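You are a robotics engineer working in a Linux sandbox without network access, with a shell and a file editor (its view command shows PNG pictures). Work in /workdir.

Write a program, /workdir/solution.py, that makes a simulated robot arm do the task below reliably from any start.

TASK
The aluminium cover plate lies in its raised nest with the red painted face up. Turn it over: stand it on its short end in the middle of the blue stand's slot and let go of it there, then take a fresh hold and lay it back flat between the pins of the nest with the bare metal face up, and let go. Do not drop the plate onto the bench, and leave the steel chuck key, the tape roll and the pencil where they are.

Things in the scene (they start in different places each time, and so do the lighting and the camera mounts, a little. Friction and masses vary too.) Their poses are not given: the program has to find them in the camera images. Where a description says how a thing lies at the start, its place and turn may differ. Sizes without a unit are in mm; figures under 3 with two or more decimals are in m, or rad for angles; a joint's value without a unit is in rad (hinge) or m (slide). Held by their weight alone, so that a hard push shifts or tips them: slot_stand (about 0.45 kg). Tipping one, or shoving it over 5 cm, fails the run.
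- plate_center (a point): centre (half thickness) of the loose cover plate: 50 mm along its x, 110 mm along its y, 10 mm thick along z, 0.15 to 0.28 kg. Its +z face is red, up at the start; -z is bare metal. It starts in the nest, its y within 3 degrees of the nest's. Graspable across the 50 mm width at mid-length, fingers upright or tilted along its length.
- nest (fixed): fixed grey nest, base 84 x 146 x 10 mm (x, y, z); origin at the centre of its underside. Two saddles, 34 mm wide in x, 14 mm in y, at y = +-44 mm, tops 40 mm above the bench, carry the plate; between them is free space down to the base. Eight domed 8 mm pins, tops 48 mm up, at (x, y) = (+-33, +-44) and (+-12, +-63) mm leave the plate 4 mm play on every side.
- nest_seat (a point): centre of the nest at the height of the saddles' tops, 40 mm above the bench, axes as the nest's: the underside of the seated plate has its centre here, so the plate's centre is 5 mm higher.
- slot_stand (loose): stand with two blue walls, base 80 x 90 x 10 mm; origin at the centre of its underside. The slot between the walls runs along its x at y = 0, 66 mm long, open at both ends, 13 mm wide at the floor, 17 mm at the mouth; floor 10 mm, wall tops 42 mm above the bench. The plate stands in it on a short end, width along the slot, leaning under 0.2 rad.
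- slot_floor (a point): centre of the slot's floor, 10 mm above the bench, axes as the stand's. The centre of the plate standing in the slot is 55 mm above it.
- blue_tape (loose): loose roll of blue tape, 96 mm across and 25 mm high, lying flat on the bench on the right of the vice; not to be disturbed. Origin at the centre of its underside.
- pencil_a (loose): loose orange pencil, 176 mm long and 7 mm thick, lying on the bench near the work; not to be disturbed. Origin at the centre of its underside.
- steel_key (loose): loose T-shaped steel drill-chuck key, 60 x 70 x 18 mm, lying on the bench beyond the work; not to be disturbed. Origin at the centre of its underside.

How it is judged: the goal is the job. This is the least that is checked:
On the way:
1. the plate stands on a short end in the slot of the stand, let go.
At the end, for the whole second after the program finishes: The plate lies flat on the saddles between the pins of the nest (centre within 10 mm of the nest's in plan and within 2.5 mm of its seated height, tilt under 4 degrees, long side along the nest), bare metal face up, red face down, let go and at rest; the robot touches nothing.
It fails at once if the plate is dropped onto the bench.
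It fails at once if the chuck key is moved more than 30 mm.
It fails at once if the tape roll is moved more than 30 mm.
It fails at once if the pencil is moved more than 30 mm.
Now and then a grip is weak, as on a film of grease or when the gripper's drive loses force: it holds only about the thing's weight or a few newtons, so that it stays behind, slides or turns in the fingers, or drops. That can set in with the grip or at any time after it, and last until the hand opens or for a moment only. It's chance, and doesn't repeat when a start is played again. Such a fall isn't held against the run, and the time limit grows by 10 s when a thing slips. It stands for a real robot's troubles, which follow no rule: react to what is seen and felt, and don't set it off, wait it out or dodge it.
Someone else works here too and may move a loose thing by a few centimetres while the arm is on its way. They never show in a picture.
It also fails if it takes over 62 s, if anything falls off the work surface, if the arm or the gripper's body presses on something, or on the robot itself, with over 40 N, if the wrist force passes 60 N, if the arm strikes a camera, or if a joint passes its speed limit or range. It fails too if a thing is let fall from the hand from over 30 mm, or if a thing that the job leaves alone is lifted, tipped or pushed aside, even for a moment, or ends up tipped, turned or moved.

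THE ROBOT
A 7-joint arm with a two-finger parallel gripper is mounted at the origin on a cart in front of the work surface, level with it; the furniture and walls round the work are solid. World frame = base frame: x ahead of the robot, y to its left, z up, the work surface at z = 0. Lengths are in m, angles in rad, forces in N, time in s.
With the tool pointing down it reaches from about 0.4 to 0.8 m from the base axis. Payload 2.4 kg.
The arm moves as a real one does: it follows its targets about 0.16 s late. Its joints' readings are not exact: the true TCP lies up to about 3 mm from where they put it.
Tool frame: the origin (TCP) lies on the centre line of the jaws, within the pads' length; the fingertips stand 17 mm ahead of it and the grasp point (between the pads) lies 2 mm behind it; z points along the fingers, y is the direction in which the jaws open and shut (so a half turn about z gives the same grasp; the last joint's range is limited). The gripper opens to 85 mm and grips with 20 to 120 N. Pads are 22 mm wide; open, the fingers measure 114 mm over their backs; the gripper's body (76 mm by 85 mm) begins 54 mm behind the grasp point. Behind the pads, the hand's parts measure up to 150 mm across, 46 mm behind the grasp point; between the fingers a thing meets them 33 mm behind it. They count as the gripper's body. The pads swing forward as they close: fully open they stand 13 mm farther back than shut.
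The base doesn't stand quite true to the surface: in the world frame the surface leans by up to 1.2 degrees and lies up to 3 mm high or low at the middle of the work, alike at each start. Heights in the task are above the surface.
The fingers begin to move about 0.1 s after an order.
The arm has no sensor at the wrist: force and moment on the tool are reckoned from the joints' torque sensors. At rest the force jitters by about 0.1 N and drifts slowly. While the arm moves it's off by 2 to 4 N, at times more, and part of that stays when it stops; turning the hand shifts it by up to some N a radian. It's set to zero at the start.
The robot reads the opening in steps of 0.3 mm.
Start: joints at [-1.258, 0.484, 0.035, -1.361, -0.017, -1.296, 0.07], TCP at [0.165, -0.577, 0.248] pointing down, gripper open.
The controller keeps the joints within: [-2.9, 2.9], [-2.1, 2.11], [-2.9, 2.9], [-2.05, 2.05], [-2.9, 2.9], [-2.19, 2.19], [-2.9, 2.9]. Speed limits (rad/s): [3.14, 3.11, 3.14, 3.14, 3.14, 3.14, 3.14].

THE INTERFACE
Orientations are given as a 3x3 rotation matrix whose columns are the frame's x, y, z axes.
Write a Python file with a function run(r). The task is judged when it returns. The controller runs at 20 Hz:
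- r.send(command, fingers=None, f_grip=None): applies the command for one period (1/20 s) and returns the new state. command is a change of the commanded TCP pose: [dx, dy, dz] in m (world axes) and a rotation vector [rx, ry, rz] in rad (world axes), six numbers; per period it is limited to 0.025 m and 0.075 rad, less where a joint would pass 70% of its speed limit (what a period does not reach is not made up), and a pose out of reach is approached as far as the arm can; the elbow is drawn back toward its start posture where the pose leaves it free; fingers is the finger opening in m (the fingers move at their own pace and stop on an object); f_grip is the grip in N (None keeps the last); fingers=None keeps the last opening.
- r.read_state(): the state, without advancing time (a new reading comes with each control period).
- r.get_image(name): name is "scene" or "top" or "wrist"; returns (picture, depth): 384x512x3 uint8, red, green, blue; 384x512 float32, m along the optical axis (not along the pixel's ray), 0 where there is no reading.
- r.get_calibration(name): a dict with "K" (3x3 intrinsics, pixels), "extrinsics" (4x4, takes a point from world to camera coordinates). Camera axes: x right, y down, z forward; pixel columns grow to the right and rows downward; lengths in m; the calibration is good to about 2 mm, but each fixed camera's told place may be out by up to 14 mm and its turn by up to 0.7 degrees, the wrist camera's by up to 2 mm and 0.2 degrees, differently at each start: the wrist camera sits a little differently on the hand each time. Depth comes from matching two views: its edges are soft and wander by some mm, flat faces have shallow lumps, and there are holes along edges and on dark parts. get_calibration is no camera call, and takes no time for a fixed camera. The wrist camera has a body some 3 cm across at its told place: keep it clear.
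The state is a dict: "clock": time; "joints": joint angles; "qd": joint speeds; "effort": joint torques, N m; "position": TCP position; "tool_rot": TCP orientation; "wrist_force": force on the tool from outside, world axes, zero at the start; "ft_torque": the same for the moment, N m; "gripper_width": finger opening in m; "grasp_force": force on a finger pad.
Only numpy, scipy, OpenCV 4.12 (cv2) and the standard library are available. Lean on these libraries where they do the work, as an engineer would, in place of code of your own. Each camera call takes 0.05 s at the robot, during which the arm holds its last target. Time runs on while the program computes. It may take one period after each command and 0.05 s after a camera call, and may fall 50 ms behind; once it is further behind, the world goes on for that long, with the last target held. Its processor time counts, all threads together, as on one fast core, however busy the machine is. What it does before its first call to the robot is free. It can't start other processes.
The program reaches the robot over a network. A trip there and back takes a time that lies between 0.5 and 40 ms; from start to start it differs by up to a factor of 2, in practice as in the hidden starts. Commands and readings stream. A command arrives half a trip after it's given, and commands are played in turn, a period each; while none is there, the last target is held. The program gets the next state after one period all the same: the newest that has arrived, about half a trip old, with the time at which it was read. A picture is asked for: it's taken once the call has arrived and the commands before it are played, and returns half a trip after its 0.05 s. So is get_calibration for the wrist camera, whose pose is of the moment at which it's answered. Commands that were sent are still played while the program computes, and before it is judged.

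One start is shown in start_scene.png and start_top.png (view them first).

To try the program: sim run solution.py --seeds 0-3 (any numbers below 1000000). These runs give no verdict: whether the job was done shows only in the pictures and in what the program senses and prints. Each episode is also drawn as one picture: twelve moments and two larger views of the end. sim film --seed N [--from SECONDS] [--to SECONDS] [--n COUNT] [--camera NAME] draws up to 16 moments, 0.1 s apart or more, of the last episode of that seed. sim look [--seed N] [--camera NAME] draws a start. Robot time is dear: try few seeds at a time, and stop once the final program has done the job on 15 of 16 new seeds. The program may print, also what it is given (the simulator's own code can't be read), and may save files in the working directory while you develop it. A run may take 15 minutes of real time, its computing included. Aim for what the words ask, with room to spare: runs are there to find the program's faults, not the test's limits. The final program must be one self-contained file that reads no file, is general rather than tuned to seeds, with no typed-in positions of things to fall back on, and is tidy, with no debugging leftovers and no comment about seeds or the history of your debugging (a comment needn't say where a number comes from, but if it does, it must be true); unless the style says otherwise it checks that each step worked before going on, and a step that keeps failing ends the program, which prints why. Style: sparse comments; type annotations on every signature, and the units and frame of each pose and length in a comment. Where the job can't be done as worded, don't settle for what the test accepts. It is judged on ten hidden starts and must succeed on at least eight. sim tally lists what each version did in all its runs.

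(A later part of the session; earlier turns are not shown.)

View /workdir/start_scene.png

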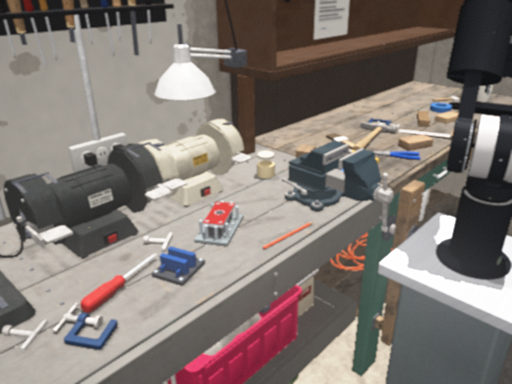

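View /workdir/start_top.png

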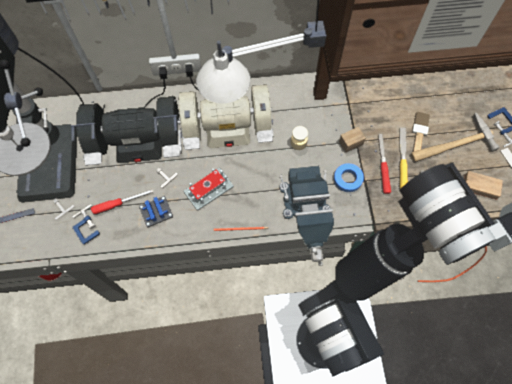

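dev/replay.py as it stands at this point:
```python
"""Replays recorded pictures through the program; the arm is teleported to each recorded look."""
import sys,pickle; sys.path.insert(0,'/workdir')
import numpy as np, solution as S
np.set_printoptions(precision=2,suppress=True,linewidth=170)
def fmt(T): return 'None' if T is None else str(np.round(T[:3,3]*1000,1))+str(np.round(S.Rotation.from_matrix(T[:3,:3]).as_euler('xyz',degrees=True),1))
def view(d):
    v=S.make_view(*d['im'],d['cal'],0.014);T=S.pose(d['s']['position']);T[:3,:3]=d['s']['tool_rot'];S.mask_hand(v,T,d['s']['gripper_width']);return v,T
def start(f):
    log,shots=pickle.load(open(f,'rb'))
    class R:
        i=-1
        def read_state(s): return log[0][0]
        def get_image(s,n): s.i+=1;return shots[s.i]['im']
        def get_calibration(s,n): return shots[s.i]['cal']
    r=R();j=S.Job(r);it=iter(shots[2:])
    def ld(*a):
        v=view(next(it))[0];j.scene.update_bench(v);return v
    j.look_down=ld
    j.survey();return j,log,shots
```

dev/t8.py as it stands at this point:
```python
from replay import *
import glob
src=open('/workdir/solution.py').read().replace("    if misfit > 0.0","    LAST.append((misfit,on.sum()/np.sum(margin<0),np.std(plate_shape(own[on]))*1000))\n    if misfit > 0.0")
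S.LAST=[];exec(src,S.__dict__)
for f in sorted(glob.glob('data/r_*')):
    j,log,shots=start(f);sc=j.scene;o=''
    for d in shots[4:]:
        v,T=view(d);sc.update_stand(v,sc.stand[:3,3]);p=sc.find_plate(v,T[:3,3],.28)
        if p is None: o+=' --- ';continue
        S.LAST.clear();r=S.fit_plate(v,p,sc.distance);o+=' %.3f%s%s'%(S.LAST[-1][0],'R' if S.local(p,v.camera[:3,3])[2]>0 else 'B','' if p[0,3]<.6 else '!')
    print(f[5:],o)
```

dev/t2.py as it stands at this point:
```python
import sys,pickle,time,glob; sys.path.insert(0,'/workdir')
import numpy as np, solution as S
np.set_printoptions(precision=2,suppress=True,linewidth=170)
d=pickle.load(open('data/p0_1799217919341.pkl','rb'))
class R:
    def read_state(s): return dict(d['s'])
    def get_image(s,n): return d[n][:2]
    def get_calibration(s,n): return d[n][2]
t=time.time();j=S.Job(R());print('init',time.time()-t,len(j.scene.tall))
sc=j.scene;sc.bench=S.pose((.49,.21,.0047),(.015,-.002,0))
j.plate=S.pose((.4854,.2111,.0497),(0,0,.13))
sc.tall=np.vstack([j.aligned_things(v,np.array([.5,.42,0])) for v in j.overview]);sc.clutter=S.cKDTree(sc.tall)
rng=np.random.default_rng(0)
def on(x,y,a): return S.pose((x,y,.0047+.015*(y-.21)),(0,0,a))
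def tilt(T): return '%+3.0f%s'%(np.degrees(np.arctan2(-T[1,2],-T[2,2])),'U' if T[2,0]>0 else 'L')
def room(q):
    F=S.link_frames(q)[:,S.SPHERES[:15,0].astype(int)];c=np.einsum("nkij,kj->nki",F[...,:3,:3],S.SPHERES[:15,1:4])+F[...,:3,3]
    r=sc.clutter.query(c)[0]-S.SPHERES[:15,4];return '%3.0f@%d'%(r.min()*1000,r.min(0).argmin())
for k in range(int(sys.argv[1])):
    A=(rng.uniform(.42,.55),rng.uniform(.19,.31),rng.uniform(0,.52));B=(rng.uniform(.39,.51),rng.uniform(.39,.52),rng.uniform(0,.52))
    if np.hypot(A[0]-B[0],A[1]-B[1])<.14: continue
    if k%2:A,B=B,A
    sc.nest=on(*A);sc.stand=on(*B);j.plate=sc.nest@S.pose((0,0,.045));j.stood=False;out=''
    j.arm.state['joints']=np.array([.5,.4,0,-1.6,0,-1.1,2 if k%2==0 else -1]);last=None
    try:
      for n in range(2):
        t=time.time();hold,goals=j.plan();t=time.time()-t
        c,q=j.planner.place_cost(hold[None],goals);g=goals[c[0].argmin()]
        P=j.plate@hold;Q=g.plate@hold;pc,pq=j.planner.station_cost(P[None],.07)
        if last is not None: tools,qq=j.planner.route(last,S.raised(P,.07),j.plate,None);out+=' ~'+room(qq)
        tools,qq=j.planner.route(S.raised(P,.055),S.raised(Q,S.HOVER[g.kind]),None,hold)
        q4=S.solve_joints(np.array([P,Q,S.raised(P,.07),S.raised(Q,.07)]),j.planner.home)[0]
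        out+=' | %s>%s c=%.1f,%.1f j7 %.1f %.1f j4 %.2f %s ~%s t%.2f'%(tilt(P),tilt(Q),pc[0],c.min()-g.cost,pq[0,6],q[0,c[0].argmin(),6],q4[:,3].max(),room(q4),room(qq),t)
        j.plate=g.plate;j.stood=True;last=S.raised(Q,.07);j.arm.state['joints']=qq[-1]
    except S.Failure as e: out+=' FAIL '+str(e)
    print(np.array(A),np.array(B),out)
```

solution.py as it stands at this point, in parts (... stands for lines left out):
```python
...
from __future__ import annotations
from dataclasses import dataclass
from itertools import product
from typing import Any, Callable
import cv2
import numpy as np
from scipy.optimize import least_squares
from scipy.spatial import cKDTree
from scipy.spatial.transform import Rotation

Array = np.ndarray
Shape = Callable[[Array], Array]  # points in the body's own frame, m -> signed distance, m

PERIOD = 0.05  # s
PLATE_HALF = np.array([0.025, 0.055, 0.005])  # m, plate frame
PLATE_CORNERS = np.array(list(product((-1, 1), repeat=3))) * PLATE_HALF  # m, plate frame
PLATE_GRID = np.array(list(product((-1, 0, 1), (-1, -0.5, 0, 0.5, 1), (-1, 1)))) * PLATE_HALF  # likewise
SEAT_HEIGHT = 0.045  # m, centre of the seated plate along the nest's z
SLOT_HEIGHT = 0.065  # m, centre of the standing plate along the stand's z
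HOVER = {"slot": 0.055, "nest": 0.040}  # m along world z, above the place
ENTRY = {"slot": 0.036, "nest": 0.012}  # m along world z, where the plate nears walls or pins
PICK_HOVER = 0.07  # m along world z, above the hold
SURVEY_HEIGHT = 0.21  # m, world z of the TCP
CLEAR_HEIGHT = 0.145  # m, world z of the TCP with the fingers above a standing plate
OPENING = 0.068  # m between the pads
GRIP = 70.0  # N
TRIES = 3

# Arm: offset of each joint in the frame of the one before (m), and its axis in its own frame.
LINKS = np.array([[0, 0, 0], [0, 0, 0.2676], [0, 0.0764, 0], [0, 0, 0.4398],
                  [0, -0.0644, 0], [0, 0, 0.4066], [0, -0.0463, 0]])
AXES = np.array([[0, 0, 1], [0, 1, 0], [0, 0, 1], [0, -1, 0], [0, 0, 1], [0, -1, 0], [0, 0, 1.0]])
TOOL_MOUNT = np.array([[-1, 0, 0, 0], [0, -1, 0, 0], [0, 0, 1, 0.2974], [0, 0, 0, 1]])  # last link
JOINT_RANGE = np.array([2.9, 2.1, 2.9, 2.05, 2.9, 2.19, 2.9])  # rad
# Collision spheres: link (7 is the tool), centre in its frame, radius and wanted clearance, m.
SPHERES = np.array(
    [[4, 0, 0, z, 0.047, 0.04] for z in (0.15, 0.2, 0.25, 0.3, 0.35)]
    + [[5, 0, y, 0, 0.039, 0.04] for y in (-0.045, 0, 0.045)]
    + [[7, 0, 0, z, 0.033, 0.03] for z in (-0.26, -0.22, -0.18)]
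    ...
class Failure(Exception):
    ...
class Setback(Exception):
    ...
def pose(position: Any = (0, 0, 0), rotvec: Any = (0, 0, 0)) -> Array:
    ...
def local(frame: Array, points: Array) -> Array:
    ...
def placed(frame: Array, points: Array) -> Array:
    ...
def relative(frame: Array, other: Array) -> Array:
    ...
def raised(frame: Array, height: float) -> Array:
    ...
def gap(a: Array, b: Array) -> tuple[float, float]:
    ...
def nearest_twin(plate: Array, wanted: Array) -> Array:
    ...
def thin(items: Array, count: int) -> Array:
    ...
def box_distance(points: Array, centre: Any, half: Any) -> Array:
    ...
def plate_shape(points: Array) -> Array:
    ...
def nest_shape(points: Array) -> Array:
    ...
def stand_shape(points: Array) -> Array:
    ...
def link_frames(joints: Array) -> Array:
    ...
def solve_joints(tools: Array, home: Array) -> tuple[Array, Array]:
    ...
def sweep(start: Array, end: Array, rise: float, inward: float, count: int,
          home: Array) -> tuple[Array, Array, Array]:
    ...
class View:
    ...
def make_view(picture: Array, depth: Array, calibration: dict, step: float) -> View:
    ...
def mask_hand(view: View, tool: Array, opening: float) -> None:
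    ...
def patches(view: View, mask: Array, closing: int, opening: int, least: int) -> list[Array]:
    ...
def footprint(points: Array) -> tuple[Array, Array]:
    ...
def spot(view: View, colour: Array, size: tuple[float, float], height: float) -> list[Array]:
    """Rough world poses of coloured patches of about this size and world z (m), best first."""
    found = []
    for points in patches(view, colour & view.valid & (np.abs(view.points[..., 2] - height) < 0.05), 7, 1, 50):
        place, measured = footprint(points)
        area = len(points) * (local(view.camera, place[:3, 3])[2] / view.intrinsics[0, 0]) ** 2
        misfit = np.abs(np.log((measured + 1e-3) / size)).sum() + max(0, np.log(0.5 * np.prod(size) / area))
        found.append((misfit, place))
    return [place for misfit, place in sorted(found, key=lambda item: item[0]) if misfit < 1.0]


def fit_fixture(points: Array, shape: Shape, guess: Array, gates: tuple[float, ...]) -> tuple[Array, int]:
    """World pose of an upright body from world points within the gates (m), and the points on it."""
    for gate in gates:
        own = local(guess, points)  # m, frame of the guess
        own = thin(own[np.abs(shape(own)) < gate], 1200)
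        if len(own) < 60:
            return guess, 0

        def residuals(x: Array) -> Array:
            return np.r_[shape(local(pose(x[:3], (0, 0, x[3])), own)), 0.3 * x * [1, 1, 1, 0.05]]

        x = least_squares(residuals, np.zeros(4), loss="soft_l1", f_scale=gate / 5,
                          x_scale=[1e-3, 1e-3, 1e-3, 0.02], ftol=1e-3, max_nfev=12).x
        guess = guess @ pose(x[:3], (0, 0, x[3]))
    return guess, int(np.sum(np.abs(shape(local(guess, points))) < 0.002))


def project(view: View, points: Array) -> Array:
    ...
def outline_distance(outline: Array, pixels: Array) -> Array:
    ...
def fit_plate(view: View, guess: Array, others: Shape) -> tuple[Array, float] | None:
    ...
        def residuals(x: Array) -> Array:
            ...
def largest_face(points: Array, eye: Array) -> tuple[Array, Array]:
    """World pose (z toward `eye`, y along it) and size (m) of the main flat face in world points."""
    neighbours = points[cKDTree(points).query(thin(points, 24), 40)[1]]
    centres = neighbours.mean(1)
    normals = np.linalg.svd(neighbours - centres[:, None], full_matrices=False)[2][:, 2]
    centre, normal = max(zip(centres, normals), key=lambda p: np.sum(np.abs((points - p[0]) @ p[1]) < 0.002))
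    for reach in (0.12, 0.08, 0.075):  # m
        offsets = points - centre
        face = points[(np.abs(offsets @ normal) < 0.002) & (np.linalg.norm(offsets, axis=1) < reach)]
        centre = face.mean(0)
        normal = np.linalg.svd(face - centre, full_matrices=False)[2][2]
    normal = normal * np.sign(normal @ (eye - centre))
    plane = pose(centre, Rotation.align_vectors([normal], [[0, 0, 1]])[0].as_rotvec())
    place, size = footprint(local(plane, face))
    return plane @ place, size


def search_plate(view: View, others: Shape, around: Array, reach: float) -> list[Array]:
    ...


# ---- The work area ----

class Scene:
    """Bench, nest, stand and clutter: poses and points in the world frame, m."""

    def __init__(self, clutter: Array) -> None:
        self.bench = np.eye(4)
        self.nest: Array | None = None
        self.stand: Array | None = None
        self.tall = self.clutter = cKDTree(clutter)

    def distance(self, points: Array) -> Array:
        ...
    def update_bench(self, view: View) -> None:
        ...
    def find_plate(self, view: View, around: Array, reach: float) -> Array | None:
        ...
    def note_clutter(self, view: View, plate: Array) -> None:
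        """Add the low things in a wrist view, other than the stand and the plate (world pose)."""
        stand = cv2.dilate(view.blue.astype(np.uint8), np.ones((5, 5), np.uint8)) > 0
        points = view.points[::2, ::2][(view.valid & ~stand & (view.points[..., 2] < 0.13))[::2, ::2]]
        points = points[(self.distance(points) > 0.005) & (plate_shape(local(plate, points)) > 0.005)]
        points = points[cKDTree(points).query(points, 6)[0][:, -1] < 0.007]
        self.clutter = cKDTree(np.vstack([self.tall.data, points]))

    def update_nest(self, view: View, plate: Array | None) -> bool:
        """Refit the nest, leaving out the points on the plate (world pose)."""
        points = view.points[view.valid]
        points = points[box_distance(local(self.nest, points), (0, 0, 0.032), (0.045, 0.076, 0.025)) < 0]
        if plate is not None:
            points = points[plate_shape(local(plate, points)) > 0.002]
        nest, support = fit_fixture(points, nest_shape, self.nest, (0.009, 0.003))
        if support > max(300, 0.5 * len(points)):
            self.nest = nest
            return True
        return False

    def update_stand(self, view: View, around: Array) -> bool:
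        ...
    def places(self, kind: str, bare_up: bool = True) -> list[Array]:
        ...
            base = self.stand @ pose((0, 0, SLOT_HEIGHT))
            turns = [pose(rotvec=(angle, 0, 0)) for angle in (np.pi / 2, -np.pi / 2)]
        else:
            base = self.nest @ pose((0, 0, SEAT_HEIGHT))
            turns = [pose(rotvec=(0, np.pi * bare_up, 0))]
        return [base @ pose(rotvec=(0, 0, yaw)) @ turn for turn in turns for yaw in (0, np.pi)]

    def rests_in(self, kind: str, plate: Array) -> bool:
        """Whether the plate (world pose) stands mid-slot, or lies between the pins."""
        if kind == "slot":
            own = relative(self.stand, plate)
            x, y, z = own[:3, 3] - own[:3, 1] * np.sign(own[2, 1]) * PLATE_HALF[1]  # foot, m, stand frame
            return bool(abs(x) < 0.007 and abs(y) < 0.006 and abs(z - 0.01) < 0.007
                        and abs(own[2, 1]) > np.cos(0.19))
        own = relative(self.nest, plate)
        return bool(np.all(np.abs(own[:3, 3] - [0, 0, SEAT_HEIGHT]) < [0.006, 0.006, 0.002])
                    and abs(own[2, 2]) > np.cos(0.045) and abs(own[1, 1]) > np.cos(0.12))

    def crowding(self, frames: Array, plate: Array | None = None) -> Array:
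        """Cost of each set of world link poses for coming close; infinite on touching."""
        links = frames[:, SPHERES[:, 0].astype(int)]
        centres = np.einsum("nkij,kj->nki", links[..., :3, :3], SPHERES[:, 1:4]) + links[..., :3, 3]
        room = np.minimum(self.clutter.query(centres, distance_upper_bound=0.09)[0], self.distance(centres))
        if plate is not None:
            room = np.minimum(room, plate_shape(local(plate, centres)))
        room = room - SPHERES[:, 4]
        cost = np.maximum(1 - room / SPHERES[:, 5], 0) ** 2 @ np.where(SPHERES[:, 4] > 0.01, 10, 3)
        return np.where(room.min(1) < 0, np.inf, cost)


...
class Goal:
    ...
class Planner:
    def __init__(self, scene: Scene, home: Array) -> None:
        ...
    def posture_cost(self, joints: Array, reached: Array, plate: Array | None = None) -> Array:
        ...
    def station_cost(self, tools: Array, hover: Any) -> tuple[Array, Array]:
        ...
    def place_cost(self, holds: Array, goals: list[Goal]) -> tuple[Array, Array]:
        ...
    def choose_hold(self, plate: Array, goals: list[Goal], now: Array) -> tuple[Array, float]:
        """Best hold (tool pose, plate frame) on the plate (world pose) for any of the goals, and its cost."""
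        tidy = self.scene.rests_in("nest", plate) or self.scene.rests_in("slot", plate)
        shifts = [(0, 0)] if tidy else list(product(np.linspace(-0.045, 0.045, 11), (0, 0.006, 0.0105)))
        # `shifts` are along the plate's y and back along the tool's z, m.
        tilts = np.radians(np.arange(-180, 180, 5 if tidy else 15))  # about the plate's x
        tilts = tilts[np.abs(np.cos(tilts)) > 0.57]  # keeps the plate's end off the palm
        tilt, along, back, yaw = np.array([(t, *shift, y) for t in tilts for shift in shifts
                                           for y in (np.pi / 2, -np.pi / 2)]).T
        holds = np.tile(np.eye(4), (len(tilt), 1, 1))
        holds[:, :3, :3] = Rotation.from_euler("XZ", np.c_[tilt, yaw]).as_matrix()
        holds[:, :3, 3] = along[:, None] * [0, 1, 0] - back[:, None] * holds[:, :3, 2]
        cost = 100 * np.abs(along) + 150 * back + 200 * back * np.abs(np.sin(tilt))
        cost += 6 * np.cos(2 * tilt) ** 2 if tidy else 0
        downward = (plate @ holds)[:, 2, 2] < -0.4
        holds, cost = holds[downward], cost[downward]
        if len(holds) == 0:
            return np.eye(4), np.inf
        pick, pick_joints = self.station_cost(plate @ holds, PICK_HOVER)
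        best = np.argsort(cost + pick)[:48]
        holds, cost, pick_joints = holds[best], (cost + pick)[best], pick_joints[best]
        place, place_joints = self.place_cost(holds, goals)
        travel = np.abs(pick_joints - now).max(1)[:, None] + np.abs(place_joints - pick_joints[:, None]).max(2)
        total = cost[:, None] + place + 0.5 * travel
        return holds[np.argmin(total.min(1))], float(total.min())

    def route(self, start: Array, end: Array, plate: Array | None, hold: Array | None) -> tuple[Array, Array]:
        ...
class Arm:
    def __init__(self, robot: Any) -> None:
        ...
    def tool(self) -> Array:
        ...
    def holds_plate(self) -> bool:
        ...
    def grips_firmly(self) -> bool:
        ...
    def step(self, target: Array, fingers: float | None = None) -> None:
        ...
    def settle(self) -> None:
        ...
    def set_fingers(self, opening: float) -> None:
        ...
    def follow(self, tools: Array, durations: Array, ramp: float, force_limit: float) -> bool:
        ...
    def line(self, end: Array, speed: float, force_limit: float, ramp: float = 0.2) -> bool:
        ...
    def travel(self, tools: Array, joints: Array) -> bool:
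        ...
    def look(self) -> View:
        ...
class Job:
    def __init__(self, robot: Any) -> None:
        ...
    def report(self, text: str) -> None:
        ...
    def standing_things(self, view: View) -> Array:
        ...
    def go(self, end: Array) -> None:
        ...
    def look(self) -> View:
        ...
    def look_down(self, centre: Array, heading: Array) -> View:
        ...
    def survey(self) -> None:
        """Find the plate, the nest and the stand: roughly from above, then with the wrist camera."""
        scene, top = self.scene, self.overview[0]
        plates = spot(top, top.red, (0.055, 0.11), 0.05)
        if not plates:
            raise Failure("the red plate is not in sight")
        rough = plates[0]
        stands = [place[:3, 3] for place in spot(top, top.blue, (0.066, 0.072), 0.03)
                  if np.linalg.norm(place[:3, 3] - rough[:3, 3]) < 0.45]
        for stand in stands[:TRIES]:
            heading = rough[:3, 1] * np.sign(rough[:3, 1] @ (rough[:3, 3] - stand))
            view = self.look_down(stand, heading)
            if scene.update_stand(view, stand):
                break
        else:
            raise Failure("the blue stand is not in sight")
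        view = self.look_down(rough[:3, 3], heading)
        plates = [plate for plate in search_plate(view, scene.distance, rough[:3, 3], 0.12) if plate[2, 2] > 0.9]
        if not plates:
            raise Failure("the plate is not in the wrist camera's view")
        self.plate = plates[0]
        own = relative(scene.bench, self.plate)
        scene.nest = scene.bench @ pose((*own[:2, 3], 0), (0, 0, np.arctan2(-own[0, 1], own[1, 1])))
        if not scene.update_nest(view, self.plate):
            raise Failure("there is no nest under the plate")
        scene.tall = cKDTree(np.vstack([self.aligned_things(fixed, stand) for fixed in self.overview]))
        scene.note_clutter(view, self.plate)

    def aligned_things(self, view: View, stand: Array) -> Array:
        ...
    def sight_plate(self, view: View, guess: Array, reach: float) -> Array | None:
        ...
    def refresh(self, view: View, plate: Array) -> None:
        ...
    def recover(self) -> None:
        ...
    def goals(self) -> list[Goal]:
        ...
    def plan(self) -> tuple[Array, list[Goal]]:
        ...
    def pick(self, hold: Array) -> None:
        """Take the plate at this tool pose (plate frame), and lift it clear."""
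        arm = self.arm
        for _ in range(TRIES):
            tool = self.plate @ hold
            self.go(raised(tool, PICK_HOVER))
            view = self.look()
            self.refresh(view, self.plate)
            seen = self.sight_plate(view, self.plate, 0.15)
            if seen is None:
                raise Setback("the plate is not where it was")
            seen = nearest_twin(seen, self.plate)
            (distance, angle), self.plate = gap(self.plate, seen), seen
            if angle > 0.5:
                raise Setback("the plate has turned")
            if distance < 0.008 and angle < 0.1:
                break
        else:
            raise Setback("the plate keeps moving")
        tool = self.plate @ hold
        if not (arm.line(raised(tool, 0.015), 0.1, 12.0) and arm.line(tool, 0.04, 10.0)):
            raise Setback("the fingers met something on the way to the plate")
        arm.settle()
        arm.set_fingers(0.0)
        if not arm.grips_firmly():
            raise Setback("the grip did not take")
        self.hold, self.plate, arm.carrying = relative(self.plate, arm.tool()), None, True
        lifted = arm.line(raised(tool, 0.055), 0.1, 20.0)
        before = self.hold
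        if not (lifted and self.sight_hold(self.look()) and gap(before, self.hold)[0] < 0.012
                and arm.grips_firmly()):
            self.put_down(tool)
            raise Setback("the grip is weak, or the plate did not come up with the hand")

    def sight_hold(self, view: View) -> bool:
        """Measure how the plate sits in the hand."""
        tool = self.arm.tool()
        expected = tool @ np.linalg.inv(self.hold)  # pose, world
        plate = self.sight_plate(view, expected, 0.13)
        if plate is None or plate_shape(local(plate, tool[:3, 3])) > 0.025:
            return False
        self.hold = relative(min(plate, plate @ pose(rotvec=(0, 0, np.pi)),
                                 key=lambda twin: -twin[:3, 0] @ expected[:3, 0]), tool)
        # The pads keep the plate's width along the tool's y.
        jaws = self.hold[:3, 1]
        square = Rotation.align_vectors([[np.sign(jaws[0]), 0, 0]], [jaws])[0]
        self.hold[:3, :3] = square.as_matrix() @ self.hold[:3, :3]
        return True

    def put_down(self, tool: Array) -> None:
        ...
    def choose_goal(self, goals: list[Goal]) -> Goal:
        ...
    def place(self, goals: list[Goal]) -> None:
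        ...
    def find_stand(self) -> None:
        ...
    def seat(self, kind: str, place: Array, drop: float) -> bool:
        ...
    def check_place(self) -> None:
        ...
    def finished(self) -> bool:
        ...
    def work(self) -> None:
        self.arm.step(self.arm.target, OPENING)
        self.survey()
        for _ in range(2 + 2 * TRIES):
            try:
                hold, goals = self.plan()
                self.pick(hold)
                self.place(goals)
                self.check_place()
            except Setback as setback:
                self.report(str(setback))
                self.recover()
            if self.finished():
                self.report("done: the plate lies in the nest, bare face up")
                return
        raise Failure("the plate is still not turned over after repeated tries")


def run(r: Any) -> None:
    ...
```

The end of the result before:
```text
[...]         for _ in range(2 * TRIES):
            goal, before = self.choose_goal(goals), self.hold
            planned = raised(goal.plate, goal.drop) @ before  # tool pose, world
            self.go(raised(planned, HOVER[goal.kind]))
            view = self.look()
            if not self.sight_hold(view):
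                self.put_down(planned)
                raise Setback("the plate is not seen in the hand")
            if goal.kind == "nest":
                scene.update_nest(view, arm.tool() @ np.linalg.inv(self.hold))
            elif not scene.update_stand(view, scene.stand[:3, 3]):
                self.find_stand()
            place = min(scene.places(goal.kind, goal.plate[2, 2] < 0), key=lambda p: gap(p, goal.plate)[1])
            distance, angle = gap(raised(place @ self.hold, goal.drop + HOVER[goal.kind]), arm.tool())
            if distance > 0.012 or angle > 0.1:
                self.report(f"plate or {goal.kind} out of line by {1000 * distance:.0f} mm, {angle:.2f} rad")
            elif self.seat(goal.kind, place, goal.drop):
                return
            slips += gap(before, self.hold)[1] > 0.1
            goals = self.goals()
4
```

```bash
cd /workdir; sed -e 's/A=(rng.uniform(.42,.55),rng.uniform(.19,.31)/A=(rng.uniform(.42,.55),rng.uniform(.16,.20)/; s/if k%2:A,B=B,A/A,B=B,A/; s/sc.tall=np.vstack(\(.*\));sc.clutter=S.cKDTree(sc.tall)/sc.tall=sc.clutter=S.cKDTree(np.vstack(\1))/; s/len(j.scene.tall)/0/; s/2 if k%2==0 else -1/-1/' dev/t2.py > dev/t2b.py; OMP_NUM_THREADS=1 python3 dev/t2b.py 24
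cat > dev/t13.py <<'E'
from replay import *
import glob
src=open('/workdir/solution.py').read().replace("return [place for misfit, place in sorted","return [(round(float(misfit),2),round(float(place[1,3]),2)) for misfit, place in sorted");exec(src,S.__dict__)
seen=set()
for f in sorted(glob.glob('data/r_*')):
    log,sh=pickle.load(open(f,'rb'));k=sh[0]['cal']['extrinsics'][0,3]
    if k in seen: continue
    seen.add(k);v=S.make_view(*sh[0]['im'],sh[0]['cal'],.05);print(S.spot(v,v.red,(0.055,0.11),0.05),S.spot(v,v.blue,(0.066,0.072),0.03))
E
python3 dev/t13.py
```

```text
init 0.1331789493560791 0
[0.39 0.5  0.47] [0.5  0.17 0.02]  | -37U>+50L c=0.0,0.0 j7 -1.8 -0.7 j4 -1.45 102@11 ~109@14 t0.15 ~ 57@13 | -45U>+42L c=1.8,0.1 j7 -2.1 -0.7 j4 -1.02  19@11 ~ 49@12 t0.04
[0.5 0.5 0. ] [0.5  0.19 0.28]  | -40U>+49L c=0.0,0.0 j7 -1.5 -0.8 j4 -1.57  71@12 ~ 84@13 t0.15 ~ 79@13 | -44U>-45L c=0.0,0.1 j7 -2.1 1.5 j4 -1.61  44@11 ~ 60@14 t0.04
[0.41 0.5  0.28] [0.53 0.16 0.38]  | -39U>+48L c=0.0,0.0 j7 -1.7 -0.8 j4 -1.64 115@12 ~113@13 t0.14 ~ 67@13 | -43U>+44L c=0.0,0.1 j7 -2.1 -0.7 j4 -0.78  32@13 ~ 56@13 t0.04
[0.4  0.48 0.34] [0.46 0.18 0.01]  | -38U>+50L c=0.1,0.0 j7 -1.8 -0.6 j4 -1.55 140@11 ~135@13 t0.16 ~ 55@13 | -35U>+53L c=3.0,2.8 j7 -2.0 -0.7 j4 -0.85  19@11 ~ 48@12 t0.04
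[0.51 0.48 0.34] [0.5  0.18 0.52]  | -38U>+46L c=0.0,0.6 j7 -1.7 -0.8 j4 -1.40  40@12 ~ 64@13 t0.15 ~ 82@13 | -41U>+43L c=0.0,0.1 j7 -2.2 -0.9 j4 -0.65  46@12 ~ 58@8 t0.04
[0.48 0.46 0.16] [0.51 0.18 0.07]  | -40U>+50L c=0.0,0.0 j7 -1.7 -0.7 j4 -1.46  83@13 ~ 95@13 t0.16 ~ 67@13 | -45U>+45L c=0.5,0.1 j7 -2.1 -0.7 j4 -0.70  29@11 ~ 59@12 t0.04
[0.43 0.46 0.17] [0.48 0.2  0.49]  | -40U>+47L c=0.2,0.4 j7 -1.7 -0.8 j4 -1.71 126@13 ~134@13 t0.16 ~ 86@13 | -41U>+45L c=0.0,0.1 j7 -2.2 -0.6 j4 -0.83  55@11 ~ 73@7 t0.04
[0.5  0.42 0.32] [0.5  0.17 0.2 ]  | -43U>+44L c=0.1,0.0 j7 -1.9 -0.8 j4 -1.53  55@13 ~ 59@5 t0.14 ~ 64@13 | -44U>+43L c=0.2,0.1 j7 -2.1 -0.8 j4 -0.97  28@12 ~ 57@13 t0.04
[0.42 0.5  0.03] [0.43 0.19 0.41]  | -35U>+53L c=0.2,0.7 j7 -1.4 -0.7 j4 -1.71 154@12 ~156@13 t0.17 ~ 56@12 | -43U>-45L c=0.8,0.7 j7 -2.3 1.3 j4 -1.78  24@11 ~ 47@12 t0.04
[0.49 0.42 0.03] [0.46 0.17 0.23]  | -40U>+49L c=0.2,0.1 j7 -1.7 -0.7 j4 -1.70  85@13 ~101@13 t0.14 ~ 48@13 | -39U>+50L c=3.4,1.3 j7 -2.1 -0.6 j4 -0.67  16@11 ~ 42@13 t0.04
[0.46 0.43 0.35] [0.47 0.17 0.05]  | -38U>+50L c=0.0,0.0 j7 -1.8 -0.7 j4 -1.56  90@12 ~ 98@5 t0.15 ~ 54@13 | -35U>+53L c=2.0,2.8 j7 -2.0 -0.8 j4 -0.96  21@11 ~ 47@13 t0.04
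[0.4  0.47 0.48] [0.45 0.2  0.19]  | -37U>+49L c=0.0,0.0 j7 -1.8 -0.7 j4 -1.61 130@11 ~140@13 t0.16 ~ 54@12 | -44U>+42L c=2.2,0.1 j7 -2.2 -0.8 j4 -1.11  20@11 ~ 45@11 t0.04
[0.44 0.47 0.52] [0.48 0.2  0.26]  | -41U>+44L c=0.1,0.0 j7 -1.9 -0.8 j4 -1.49  85@11 ~ 88@5 t0.15 ~ 73@12 | -44U>+41L c=0.4,0.1 j7 -2.2 -0.8 j4 -1.06  38@11 ~ 65@12 t0.04
[0.45 0.46 0.41] [0.54 0.18 0.39]  | -43U>+43L c=0.1,0.0 j7 -1.9 -0.9 j4 -1.56  88@11 ~ 89@5 t0.15 ~ 62@13 | -38U>+48L c=0.2,1.0 j7 -2.1 -0.8 j4 -0.95  22@13 ~ 52@13 t0.04
[0.5  0.4  0.38] [0.47 0.19 0.37]  | -38U>+48L c=0.0,0.1 j7 -1.8 -0.7 j4 -1.49  52@13 ~ 52@5 t0.15 ~ 71@13 | -43U>+43L c=0.1,0.1 j7 -2.2 -0.8 j4 -1.06  38@11 ~ 63@12 t0.04
[0.49 0.52 0.5 ] [0.54 0.2  0.01]  | -41U>+45L c=0.1,0.0 j7 -1.8 -0.7 j4 -1.28  40@11 ~ 43@13 t0.14 ~ 77@13 | -45U>+41L c=0.2,0.1 j7 -2.0 -0.9 j4 -0.66  47@13 ~ 68@13 t0.04
[0.49 0.45 0.12] [0.44 0.2  0.46]  | -40U>+47L c=0.0,1.0 j7 -1.6 -0.7 j4 -1.61  74@13 ~ 89@13 t0.16 ~ 59@12 | -47U>-40L c=0.2,0.0 j7 -2.3 1.5 j4 -1.61  28@11 ~ 52@12 t0.04
[0.45 0.45 0.48] [0.52 0.2  0.14]  | -42U>+45L c=0.1,0.0 j7 -1.9 -0.8 j4 -1.44  76@5 ~ 69@5 t0.14 ~ 83@13 | -45U>+42L c=0.1,0.1 j7 -2.1 -0.8 j4 -1.10  50@11 ~ 74@13 t0.04
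[0.39 0.48 0.01] [0.43 0.19 0.32]  | -35U>+54L c=1.0,0.4 j7 -1.4 -0.6 j4 -1.76 177@13 ~176@13 t0.19 ~ 56@12 | -39U>+50L c=2.0,2.2 j7 -2.2 -0.5 j4 -0.63  20@11 ~ 47@12 t0.05
[0.4  0.5  0.03] [0.52 0.18 0.48]  | -40U>+47L c=0.9,0.1 j7 -1.6 -0.8 j4 -1.70 124@13 ~131@13 t0.15 ~ 64@13 | -47U>+40L c=0.0,0.1 j7 -2.2 -0.5 j4 -0.74  30@12 ~ 44@7 t0.04
[0.46 0.42 0.13] [0.46 0.18 0.5 ]  | -40U>+46L c=0.3,1.2 j7 -1.7 -0.8 j4 -1.72 107@13 ~120@13 t0.15 ~ 64@13 | -41U>+45L c=0.0,0.1 j7 -2.3 -0.6 j4 -0.91  34@12 ~ 58@13 t0.04
[0.42 0.47 0.29] [0.54 0.17 0.06]  | -39U>+50L c=0.0,0.0 j7 -1.8 -0.8 j4 -1.39  78@11 ~ 87@14 t0.13 ~ 78@13 | -45U>+44L c=0.1,0.1 j7 -2.1 -0.7 j4 -0.94  33@12 ~ 68@13 t0.03
[0.44 0.5  0.33] [0.53 0.18 0.15]  | -38U>+50L c=0.0,0.0 j7 -1.7 -0.8 j4 -1.45  91@12 ~ 95@13 t0.14 ~ 81@13 | -45U>+43L c=0.0,0.1 j7 -2.1 -0.7 j4 -0.77  42@12 ~ 71@13 t0.04
[0.46 0.5  0.08] [0.54 0.17 0.29]  | -40U>+49L c=0.0,0.0 j7 -1.5 -0.8 j4 -1.51  89@12 ~ 93@13 t0.13 ~ 56@13 | -49U>-40L c=0.2,0.0 j7 -2.1 1.5 j4 -1.51  22@13 ~ 45@13 t0.04
[(0.12, 0.51), (0.7, 0.66)] [(0.13, 0.31), (0.64, 0.72), (0.7, -0.15)]
[(0.29, 0.21), (0.44, 0.64), (0.89, -0.3)] [(0.16, 0.42), (0.52, 0.7), (0.76, -0.17)]
[(0.17, 0.4), (0.48, 0.63)] [(0.22, 0.24), (0.67, 0.7), (0.69, -0.16)]
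[(0.21, 0.27), (0.65, 0.64)] [(0.14, 0.42), (0.55, 0.7), (0.69, -0.16)]
[(0.17, 0.45), (0.6, 0.63), (0.89, -0.3)] [(0.14, 0.24), (0.54, 0.69), (0.74, -0.16)]
[(0.21, 0.21), (0.73, 0.64), (0.99, -0.29)] [(0.12, 0.47), (0.56, 0.71), (0.67, -0.16)]
[(0.1, 0.24), (0.68, 0.64)] [(0.23, 0.44), (0.58, 0.7), (0.69, -0.15)]
[(0.26, 0.46), (0.54, 0.64), (0.77, -0.29)] [(0.2, 0.26), (0.45, 0.71), (0.68, -0.74), (0.72, -0.16)]
[(0.28, 0.26), (0.65, 0.63), (0.8, -0.3)] [(0.17, 0.39), (0.66, -0.17), (0.74, 0.7)]
[(0.24, 0.44), (0.45, 0.64)] [(0.09, 0.29), (0.57, 0.71), (0.72, -0.19)]
[(0.22, 0.28), (0.59, 0.64)] [(0.15, 0.48), (0.78, -0.17), (0.84, -0.74)]
[(0.15, 0.27), (0.51, 0.64)] [(0.1, 0.48), (0.53, 0.7), (0.69, -0.15)]
[(0.18, 0.44), (0.61, 0.65)] [(0.13, 0.25), (0.61, 0.71), (0.71, -0.17)]
[(0.17, 0.41), (0.6, 0.64)] [(0.22, 0.23), (0.72, -0.14), (0.8, 0.71)]
[(0.3, 0.4), (0.48, 0.66), (1.0, -0.27)] [(0.18, 0.24), (0.63, 0.72), (0.73, -0.12)]
```

```bash
cd /workdir; python3 - <<'E'
s=open('solution.py').read()
def rep(a,b,n=1):
    global s
    assert s.count(a)==n,a
    s=s.replace(a,b)
def between(a,b,new):
    global s
    i=s.index(a);j=s.index(b,i);s=s[:i]+new+s[j:]
between("def spot","def fit_fixture",'''def spot(view: View, colour: Array, size: tuple[float, float], fill: float, height: float) -> list[Array]:
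    """Rough world poses of coloured patches of about this size and world z (m), best first.

    `fill` is the share of the outline that the colour should cover.
    """
    found = []
    mask = colour & view.valid & (np.abs(view.points[..., 2] - height) < 0.05)
    for points in patches(view, mask, 7, 1, 50):
        place, measured = footprint(points)
        area = len(points) * (local(view.camera, place[:3, 3])[2] / view.intrinsics[0, 0]) ** 2  # m^2
        misfit = np.abs(np.log((measured + 1e-3) / size)).sum() + abs(np.log(fill * np.prod(size) / area))
        found.append((misfit, place))
    return [place for misfit, place in sorted(found, key=lambda item: item[0]) if misfit < 1.2]


''')
rep("(0.055, 0.11), 0.05)","(0.058, 0.11), 0.7, 0.05)")
rep("(0.066, 0.072), 0.03)","(0.066, 0.072), 0.47, 0.03)")
rep('''        centre = face.mean(0)
''','''        if len(face) < 30:
            return np.eye(4), np.zeros(2)
        centre = face.mean(0)
''')
rep('''PLATE_GRID = np.array(list(product((-1, 0, 1), (-1, -0.5, 0, 0.5, 1), (-1, 1)))) * PLATE_HALF  # likewise''',
'''PLATE_GRID = np.array(list(product((-1, 0, 1), np.linspace(-1, 1, 5), (-1, 1)))) * PLATE_HALF  # m, plate frame''')
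rep('''TOOL_MOUNT = np.array([[-1, 0, 0, 0], [0, -1, 0, 0], [0, 0, 1, 0.2974], [0, 0, 0, 1]])  # last link''',
'''TOOL_MOUNT = np.array([[-1, 0, 0, 0], [0, -1, 0, 0], [0, 0, 1, 0.2974], [0, 0, 0, 1]])  # pose, last link's frame''')
rep('''        shifts = [(0, 0)] if tidy else list(product(np.linspace(-0.045, 0.045, 11), (0, 0.006, 0.0105)))
        # `shifts` are along the plate's y and back along the tool's z, m.
''','''        # m along the plate's y, and m back along the tool's z
        shifts = [(0, 0)] if tidy else list(product(np.linspace(-0.045, 0.045, 11), (0, 0.006, 0.0105)))
''')
rep('''        plates = [plate for plate in search_plate(view, scene.distance, rough[:3, 3], 0.12) if plate[2, 2] > 0.9]
        if not plates:
            raise Failure("the plate is not in the wrist camera's view")
''','''        plates = search_plate(view, scene.distance, rough[:3, 3], 0.12)
        if not plates or plates[0][2, 2] < 0.9:
            raise Failure("the wrist camera does not show the plate lying red face up")
''')
rep('''        travel = np.abs(pick_joints - now).max(1)[:, None] + np.abs(place_joints - pick_joints[:, None]).max(2)
''','''        travel = np.abs(place_joints - pick_joints[:, None]).max(2) + np.abs(pick_joints - now).max(1)[:, None]
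''')
rep('''def update_nest(self, view: View, plate: Array | None) -> bool:''','''def update_nest(self, view: View, plate: Array) -> bool:''')
rep('''        if plate is not None:
            points = points[plate_shape(local(plate, points)) > 0.002]
''','''        points = points[plate_shape(local(plate, points)) > 0.002]
''')
rep("reversed_","flipped",3)
rep('''        own = relative(scene.bench, self.plate)
''','''        own = relative(scene.bench, self.plate)  # pose, bench frame
''')
rep('''        rough = plates[0]
''','''        rough = plates[0]  # pose, world
''')
rep('''            own = relative(self.stand, plate)
''','''            own = relative(self.stand, plate)  # pose, stand frame
''')
rep('''        own = relative(self.nest, plate)
''','''        own = relative(self.nest, plate)  # pose, nest frame
''')
rep('''            tool = self.plate @ hold
            self.go(raised(tool, PICK_HOVER))
''','''            self.go(raised(self.plate @ hold, PICK_HOVER))
''')
rep('''        tool = self.plate @ hold
''','''        tool = self.plate @ hold  # pose, world
''')
rep('''        tool = self.arm.tool()
''','''        tool = self.arm.tool()  # pose, world
''')
rep('''def rests_in(self, kind: str, plate: Array) -> bool:''','''def rests_in(self, kind: str, plate: Array) -> bool:''')
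rep('''        """Best hold (tool pose, plate frame) on the plate (world pose) for any of the goals, and its cost."""''',
'''        """Best hold (tool pose, plate frame) on the plate (world pose) from joints `now` (rad); its cost."""''')
rep('''    def __init__(self, clutter: Array) -> None:
''','''    def __init__(self, clutter: Array) -> None:
''')
rep('''                self.report("done: the plate lies in the nest, bare face up")
''','''                offset = np.linalg.norm(local(self.scene.nest, self.plate[:3, 3])[:2])  # m, nest frame
                self.report(f"done: the plate lies in the nest, bare face up, {1000 * offset:.1f} mm off centre")
''')
open('solution.py','w').write(s)
E
sed -i 's/(0.055,0.11),0.05/(0.058,0.11),.7,0.05/; s/(0.066,0.072),0.03/(0.066,0.072),.47,0.03/' dev/t13.py; python3 dev/t13.py; python3 dev/t8.py | cut -c1-120 | tail -3; sed -n '/def place(self/,$p' solution.py
```

```text
[(0.15, 0.51), (1.14, 0.66)] [(0.2, 0.31), (0.58, 0.72)]
[(0.28, 0.21), (0.88, 0.64)] [(0.28, 0.42), (0.46, 0.7)]
[(0.2, 0.4), (0.93, 0.63)] [(0.31, 0.24), (0.61, 0.7)]
[(0.25, 0.27), (1.09, 0.64)] [(0.21, 0.42), (0.49, 0.7)]
[(0.22, 0.45), (1.04, 0.63)] [(0.23, 0.24), (0.47, 0.69)]
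[(0.26, 0.21), (1.18, 0.64)] [(0.3, 0.47), (0.5, 0.71)]
[(0.1, 0.24), (1.13, 0.64)] [(0.17, 0.44), (0.52, 0.7)]
[(0.31, 0.46), (0.99, 0.64)] [(0.34, 0.26), (0.39, 0.71), (0.62, -0.74)]
[(0.32, 0.26), (1.1, 0.63)] [(0.21, 0.39), (0.68, 0.7), (1.18, -0.75)]
[(0.25, 0.44), (0.9, 0.64)] [(0.23, 0.29), (0.51, 0.71)]
[(0.17, 0.28), (1.03, 0.64)] [(0.17, 0.48), (0.77, -0.74)]
[(0.18, 0.27), (0.95, 0.64)] [(0.31, 0.48), (0.47, 0.7)]
[(0.22, 0.44), (1.05, 0.65)] [(0.07, 0.25), (0.55, 0.71)]
[(0.14, 0.41), (1.04, 0.64)] [(0.16, 0.23), (0.73, 0.71)]
[(0.27, 0.4), (0.92, 0.66)] [(0.31, 0.24), (0.57, 0.72)]
r_220062463.pkl  0.001R 0.003R 0.002R 0.001R 0.000R 0.000B 0.005B 0.003B 0.037B ---  0.001B 0.001B 0.001B 0.000B
r_220139222.pkl  0.002R 0.002R 0.002R 0.001R 0.001R 0.000B 0.003B 0.000R 0.001R 0.002R 0.001R 0.001R 0.001R 0.000R 0.001
r_220186445.pkl  0.001R 0.001R 0.001R 0.000R 0.002R 0.002R 0.002R ---  0.000R 0.000B 0.003B 0.004B 0.038B 0.000B
    def place(self, goals: list[Goal]) -> None:
        """Carry the plate to the best of the goals, seat it and let go."""
        arm, scene, slips = self.arm, self.scene, 0
        for _ in range(2 * TRIES):
            goal, before = self.choose_goal(goals), self.hold
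            planned = raised(goal.plate, goal.drop) @ before  # tool pose, world
            self.go(raised(planned, HOVER[goal.kind]))
            view = self.look()
            if not self.sight_hold(view):
                self.put_down(planned)
                raise Setback("the plate is not seen in the hand")
            if goal.kind == "nest":
                scene.update_nest(view, arm.tool() @ np.linalg.inv(self.hold))
            elif not scene.update_stand(view, scene.stand[:3, 3]):
                self.find_stand()
            place = min(scene.places(goal.kind, goal.plate[2, 2] < 0), key=lambda p: gap(p, goal.plate)[1])
            distance, angle = gap(raised(place @ self.hold, goal.drop + HOVER[goal.kind]), arm.tool())
            if distance > 0.012 or angle > 0.1:
                self.report(f"plate or {goal.kind} out of line by {1000 * distance:.0f} mm, {angle:.2f} rad")
            elif self.seat(goal.kind, place, goal.drop):
                return
            slips += gap(before, self.hold)[1] > 0.1
            goals = self.goals()
            if slips > 1:  # it keeps turning in the fingers: set it down the way it hangs
                hanging = (arm.tool() @ np.linalg.inv(self.hold))[2, :3]  # world up, plate frame
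                goals = [Goal(g.kind, g.plate, 1000 * g.drop - 40 * g.plate[2, :3] @ hanging, g.drop) for g in goals]
        raise Failure("the plate will not go into its place")

    def find_stand(self) -> None:
        """Look for the stand from farther off."""
        self.go(raised(self.arm.target, 0.05))
        if not self.scene.update_stand(self.look(), self.scene.stand[:3, 3]):
            raise Failure("the stand is lost from sight")

    def seat(self, kind: str, place: Array, drop: float) -> bool:
        """Lower the plate to `drop` (m) above a world pose and let go, or else lift it out again."""
        arm = self.arm
        tool = raised(place, drop) @ self.hold  # pose, world
        if arm.line(raised(tool, ENTRY[kind]), 0.06, 10.0) and arm.line(raised(tool, 0.003), 0.028, 7.0):
            arm.line(raised(tool, 0 if drop else -0.003), 0.008, 4.5, PERIOD)
        view = self.look()
        self.sight_hold(view)
        plate = arm.tool() @ np.linalg.inv(self.hold)  # pose, world
        self.refresh(view, plate)
        plate = raised(plate, -drop)
        seated = self.scene.rests_in(kind, plate)
        if seated:
            arm.carrying, self.hold, self.plate = False, None, plate
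            arm.set_fingers(OPENING)
        else:
            self.report(f"the plate is not down in the {kind}")
        if not arm.line(raised(tool, PICK_HOVER if seated else HOVER[kind]), 0.12, 20.0):
            raise Failure("the hand is caught")
        return seated

    def check_place(self) -> None:
        view = self.look()
        self.refresh(view, self.plate)
        self.plate = self.sight_plate(view, self.plate, 0.15)
        if self.plate is None:
            raise Setback("the plate is not where it was let go")

    def finished(self) -> bool:
        if not self.stood and self.scene.rests_in("slot", self.plate):
            self.stood = True
            self.report("the plate stands in the slot, let go")
        return self.stood and self.scene.rests_in("nest", self.plate) and self.plate[2, 2] < 0

    def work(self) -> None:
        self.arm.step(self.arm.target, OPENING)
        self.survey()
        for _ in range(2 + 2 * TRIES):
            try:
                hold, goals = self.plan()
                self.pick(hold)
                self.place(goals)
                self.check_place()
            except Setback as setback:
                self.report(str(setback))
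                self.recover()
            if self.finished():
                offset = np.linalg.norm(local(self.scene.nest, self.plate[:3, 3])[:2])  # m, nest frame
                self.report(f"done: the plate lies in the nest, bare face up, {1000 * offset:.1f} mm off centre")
                return
        raise Failure("the plate is still not turned over after repeated tries")


def run(r: Any) -> None:
    job = Job(r)
    try:
        job.work()
    except Failure as failure:
        job.report(f"stopped: {failure}")
```

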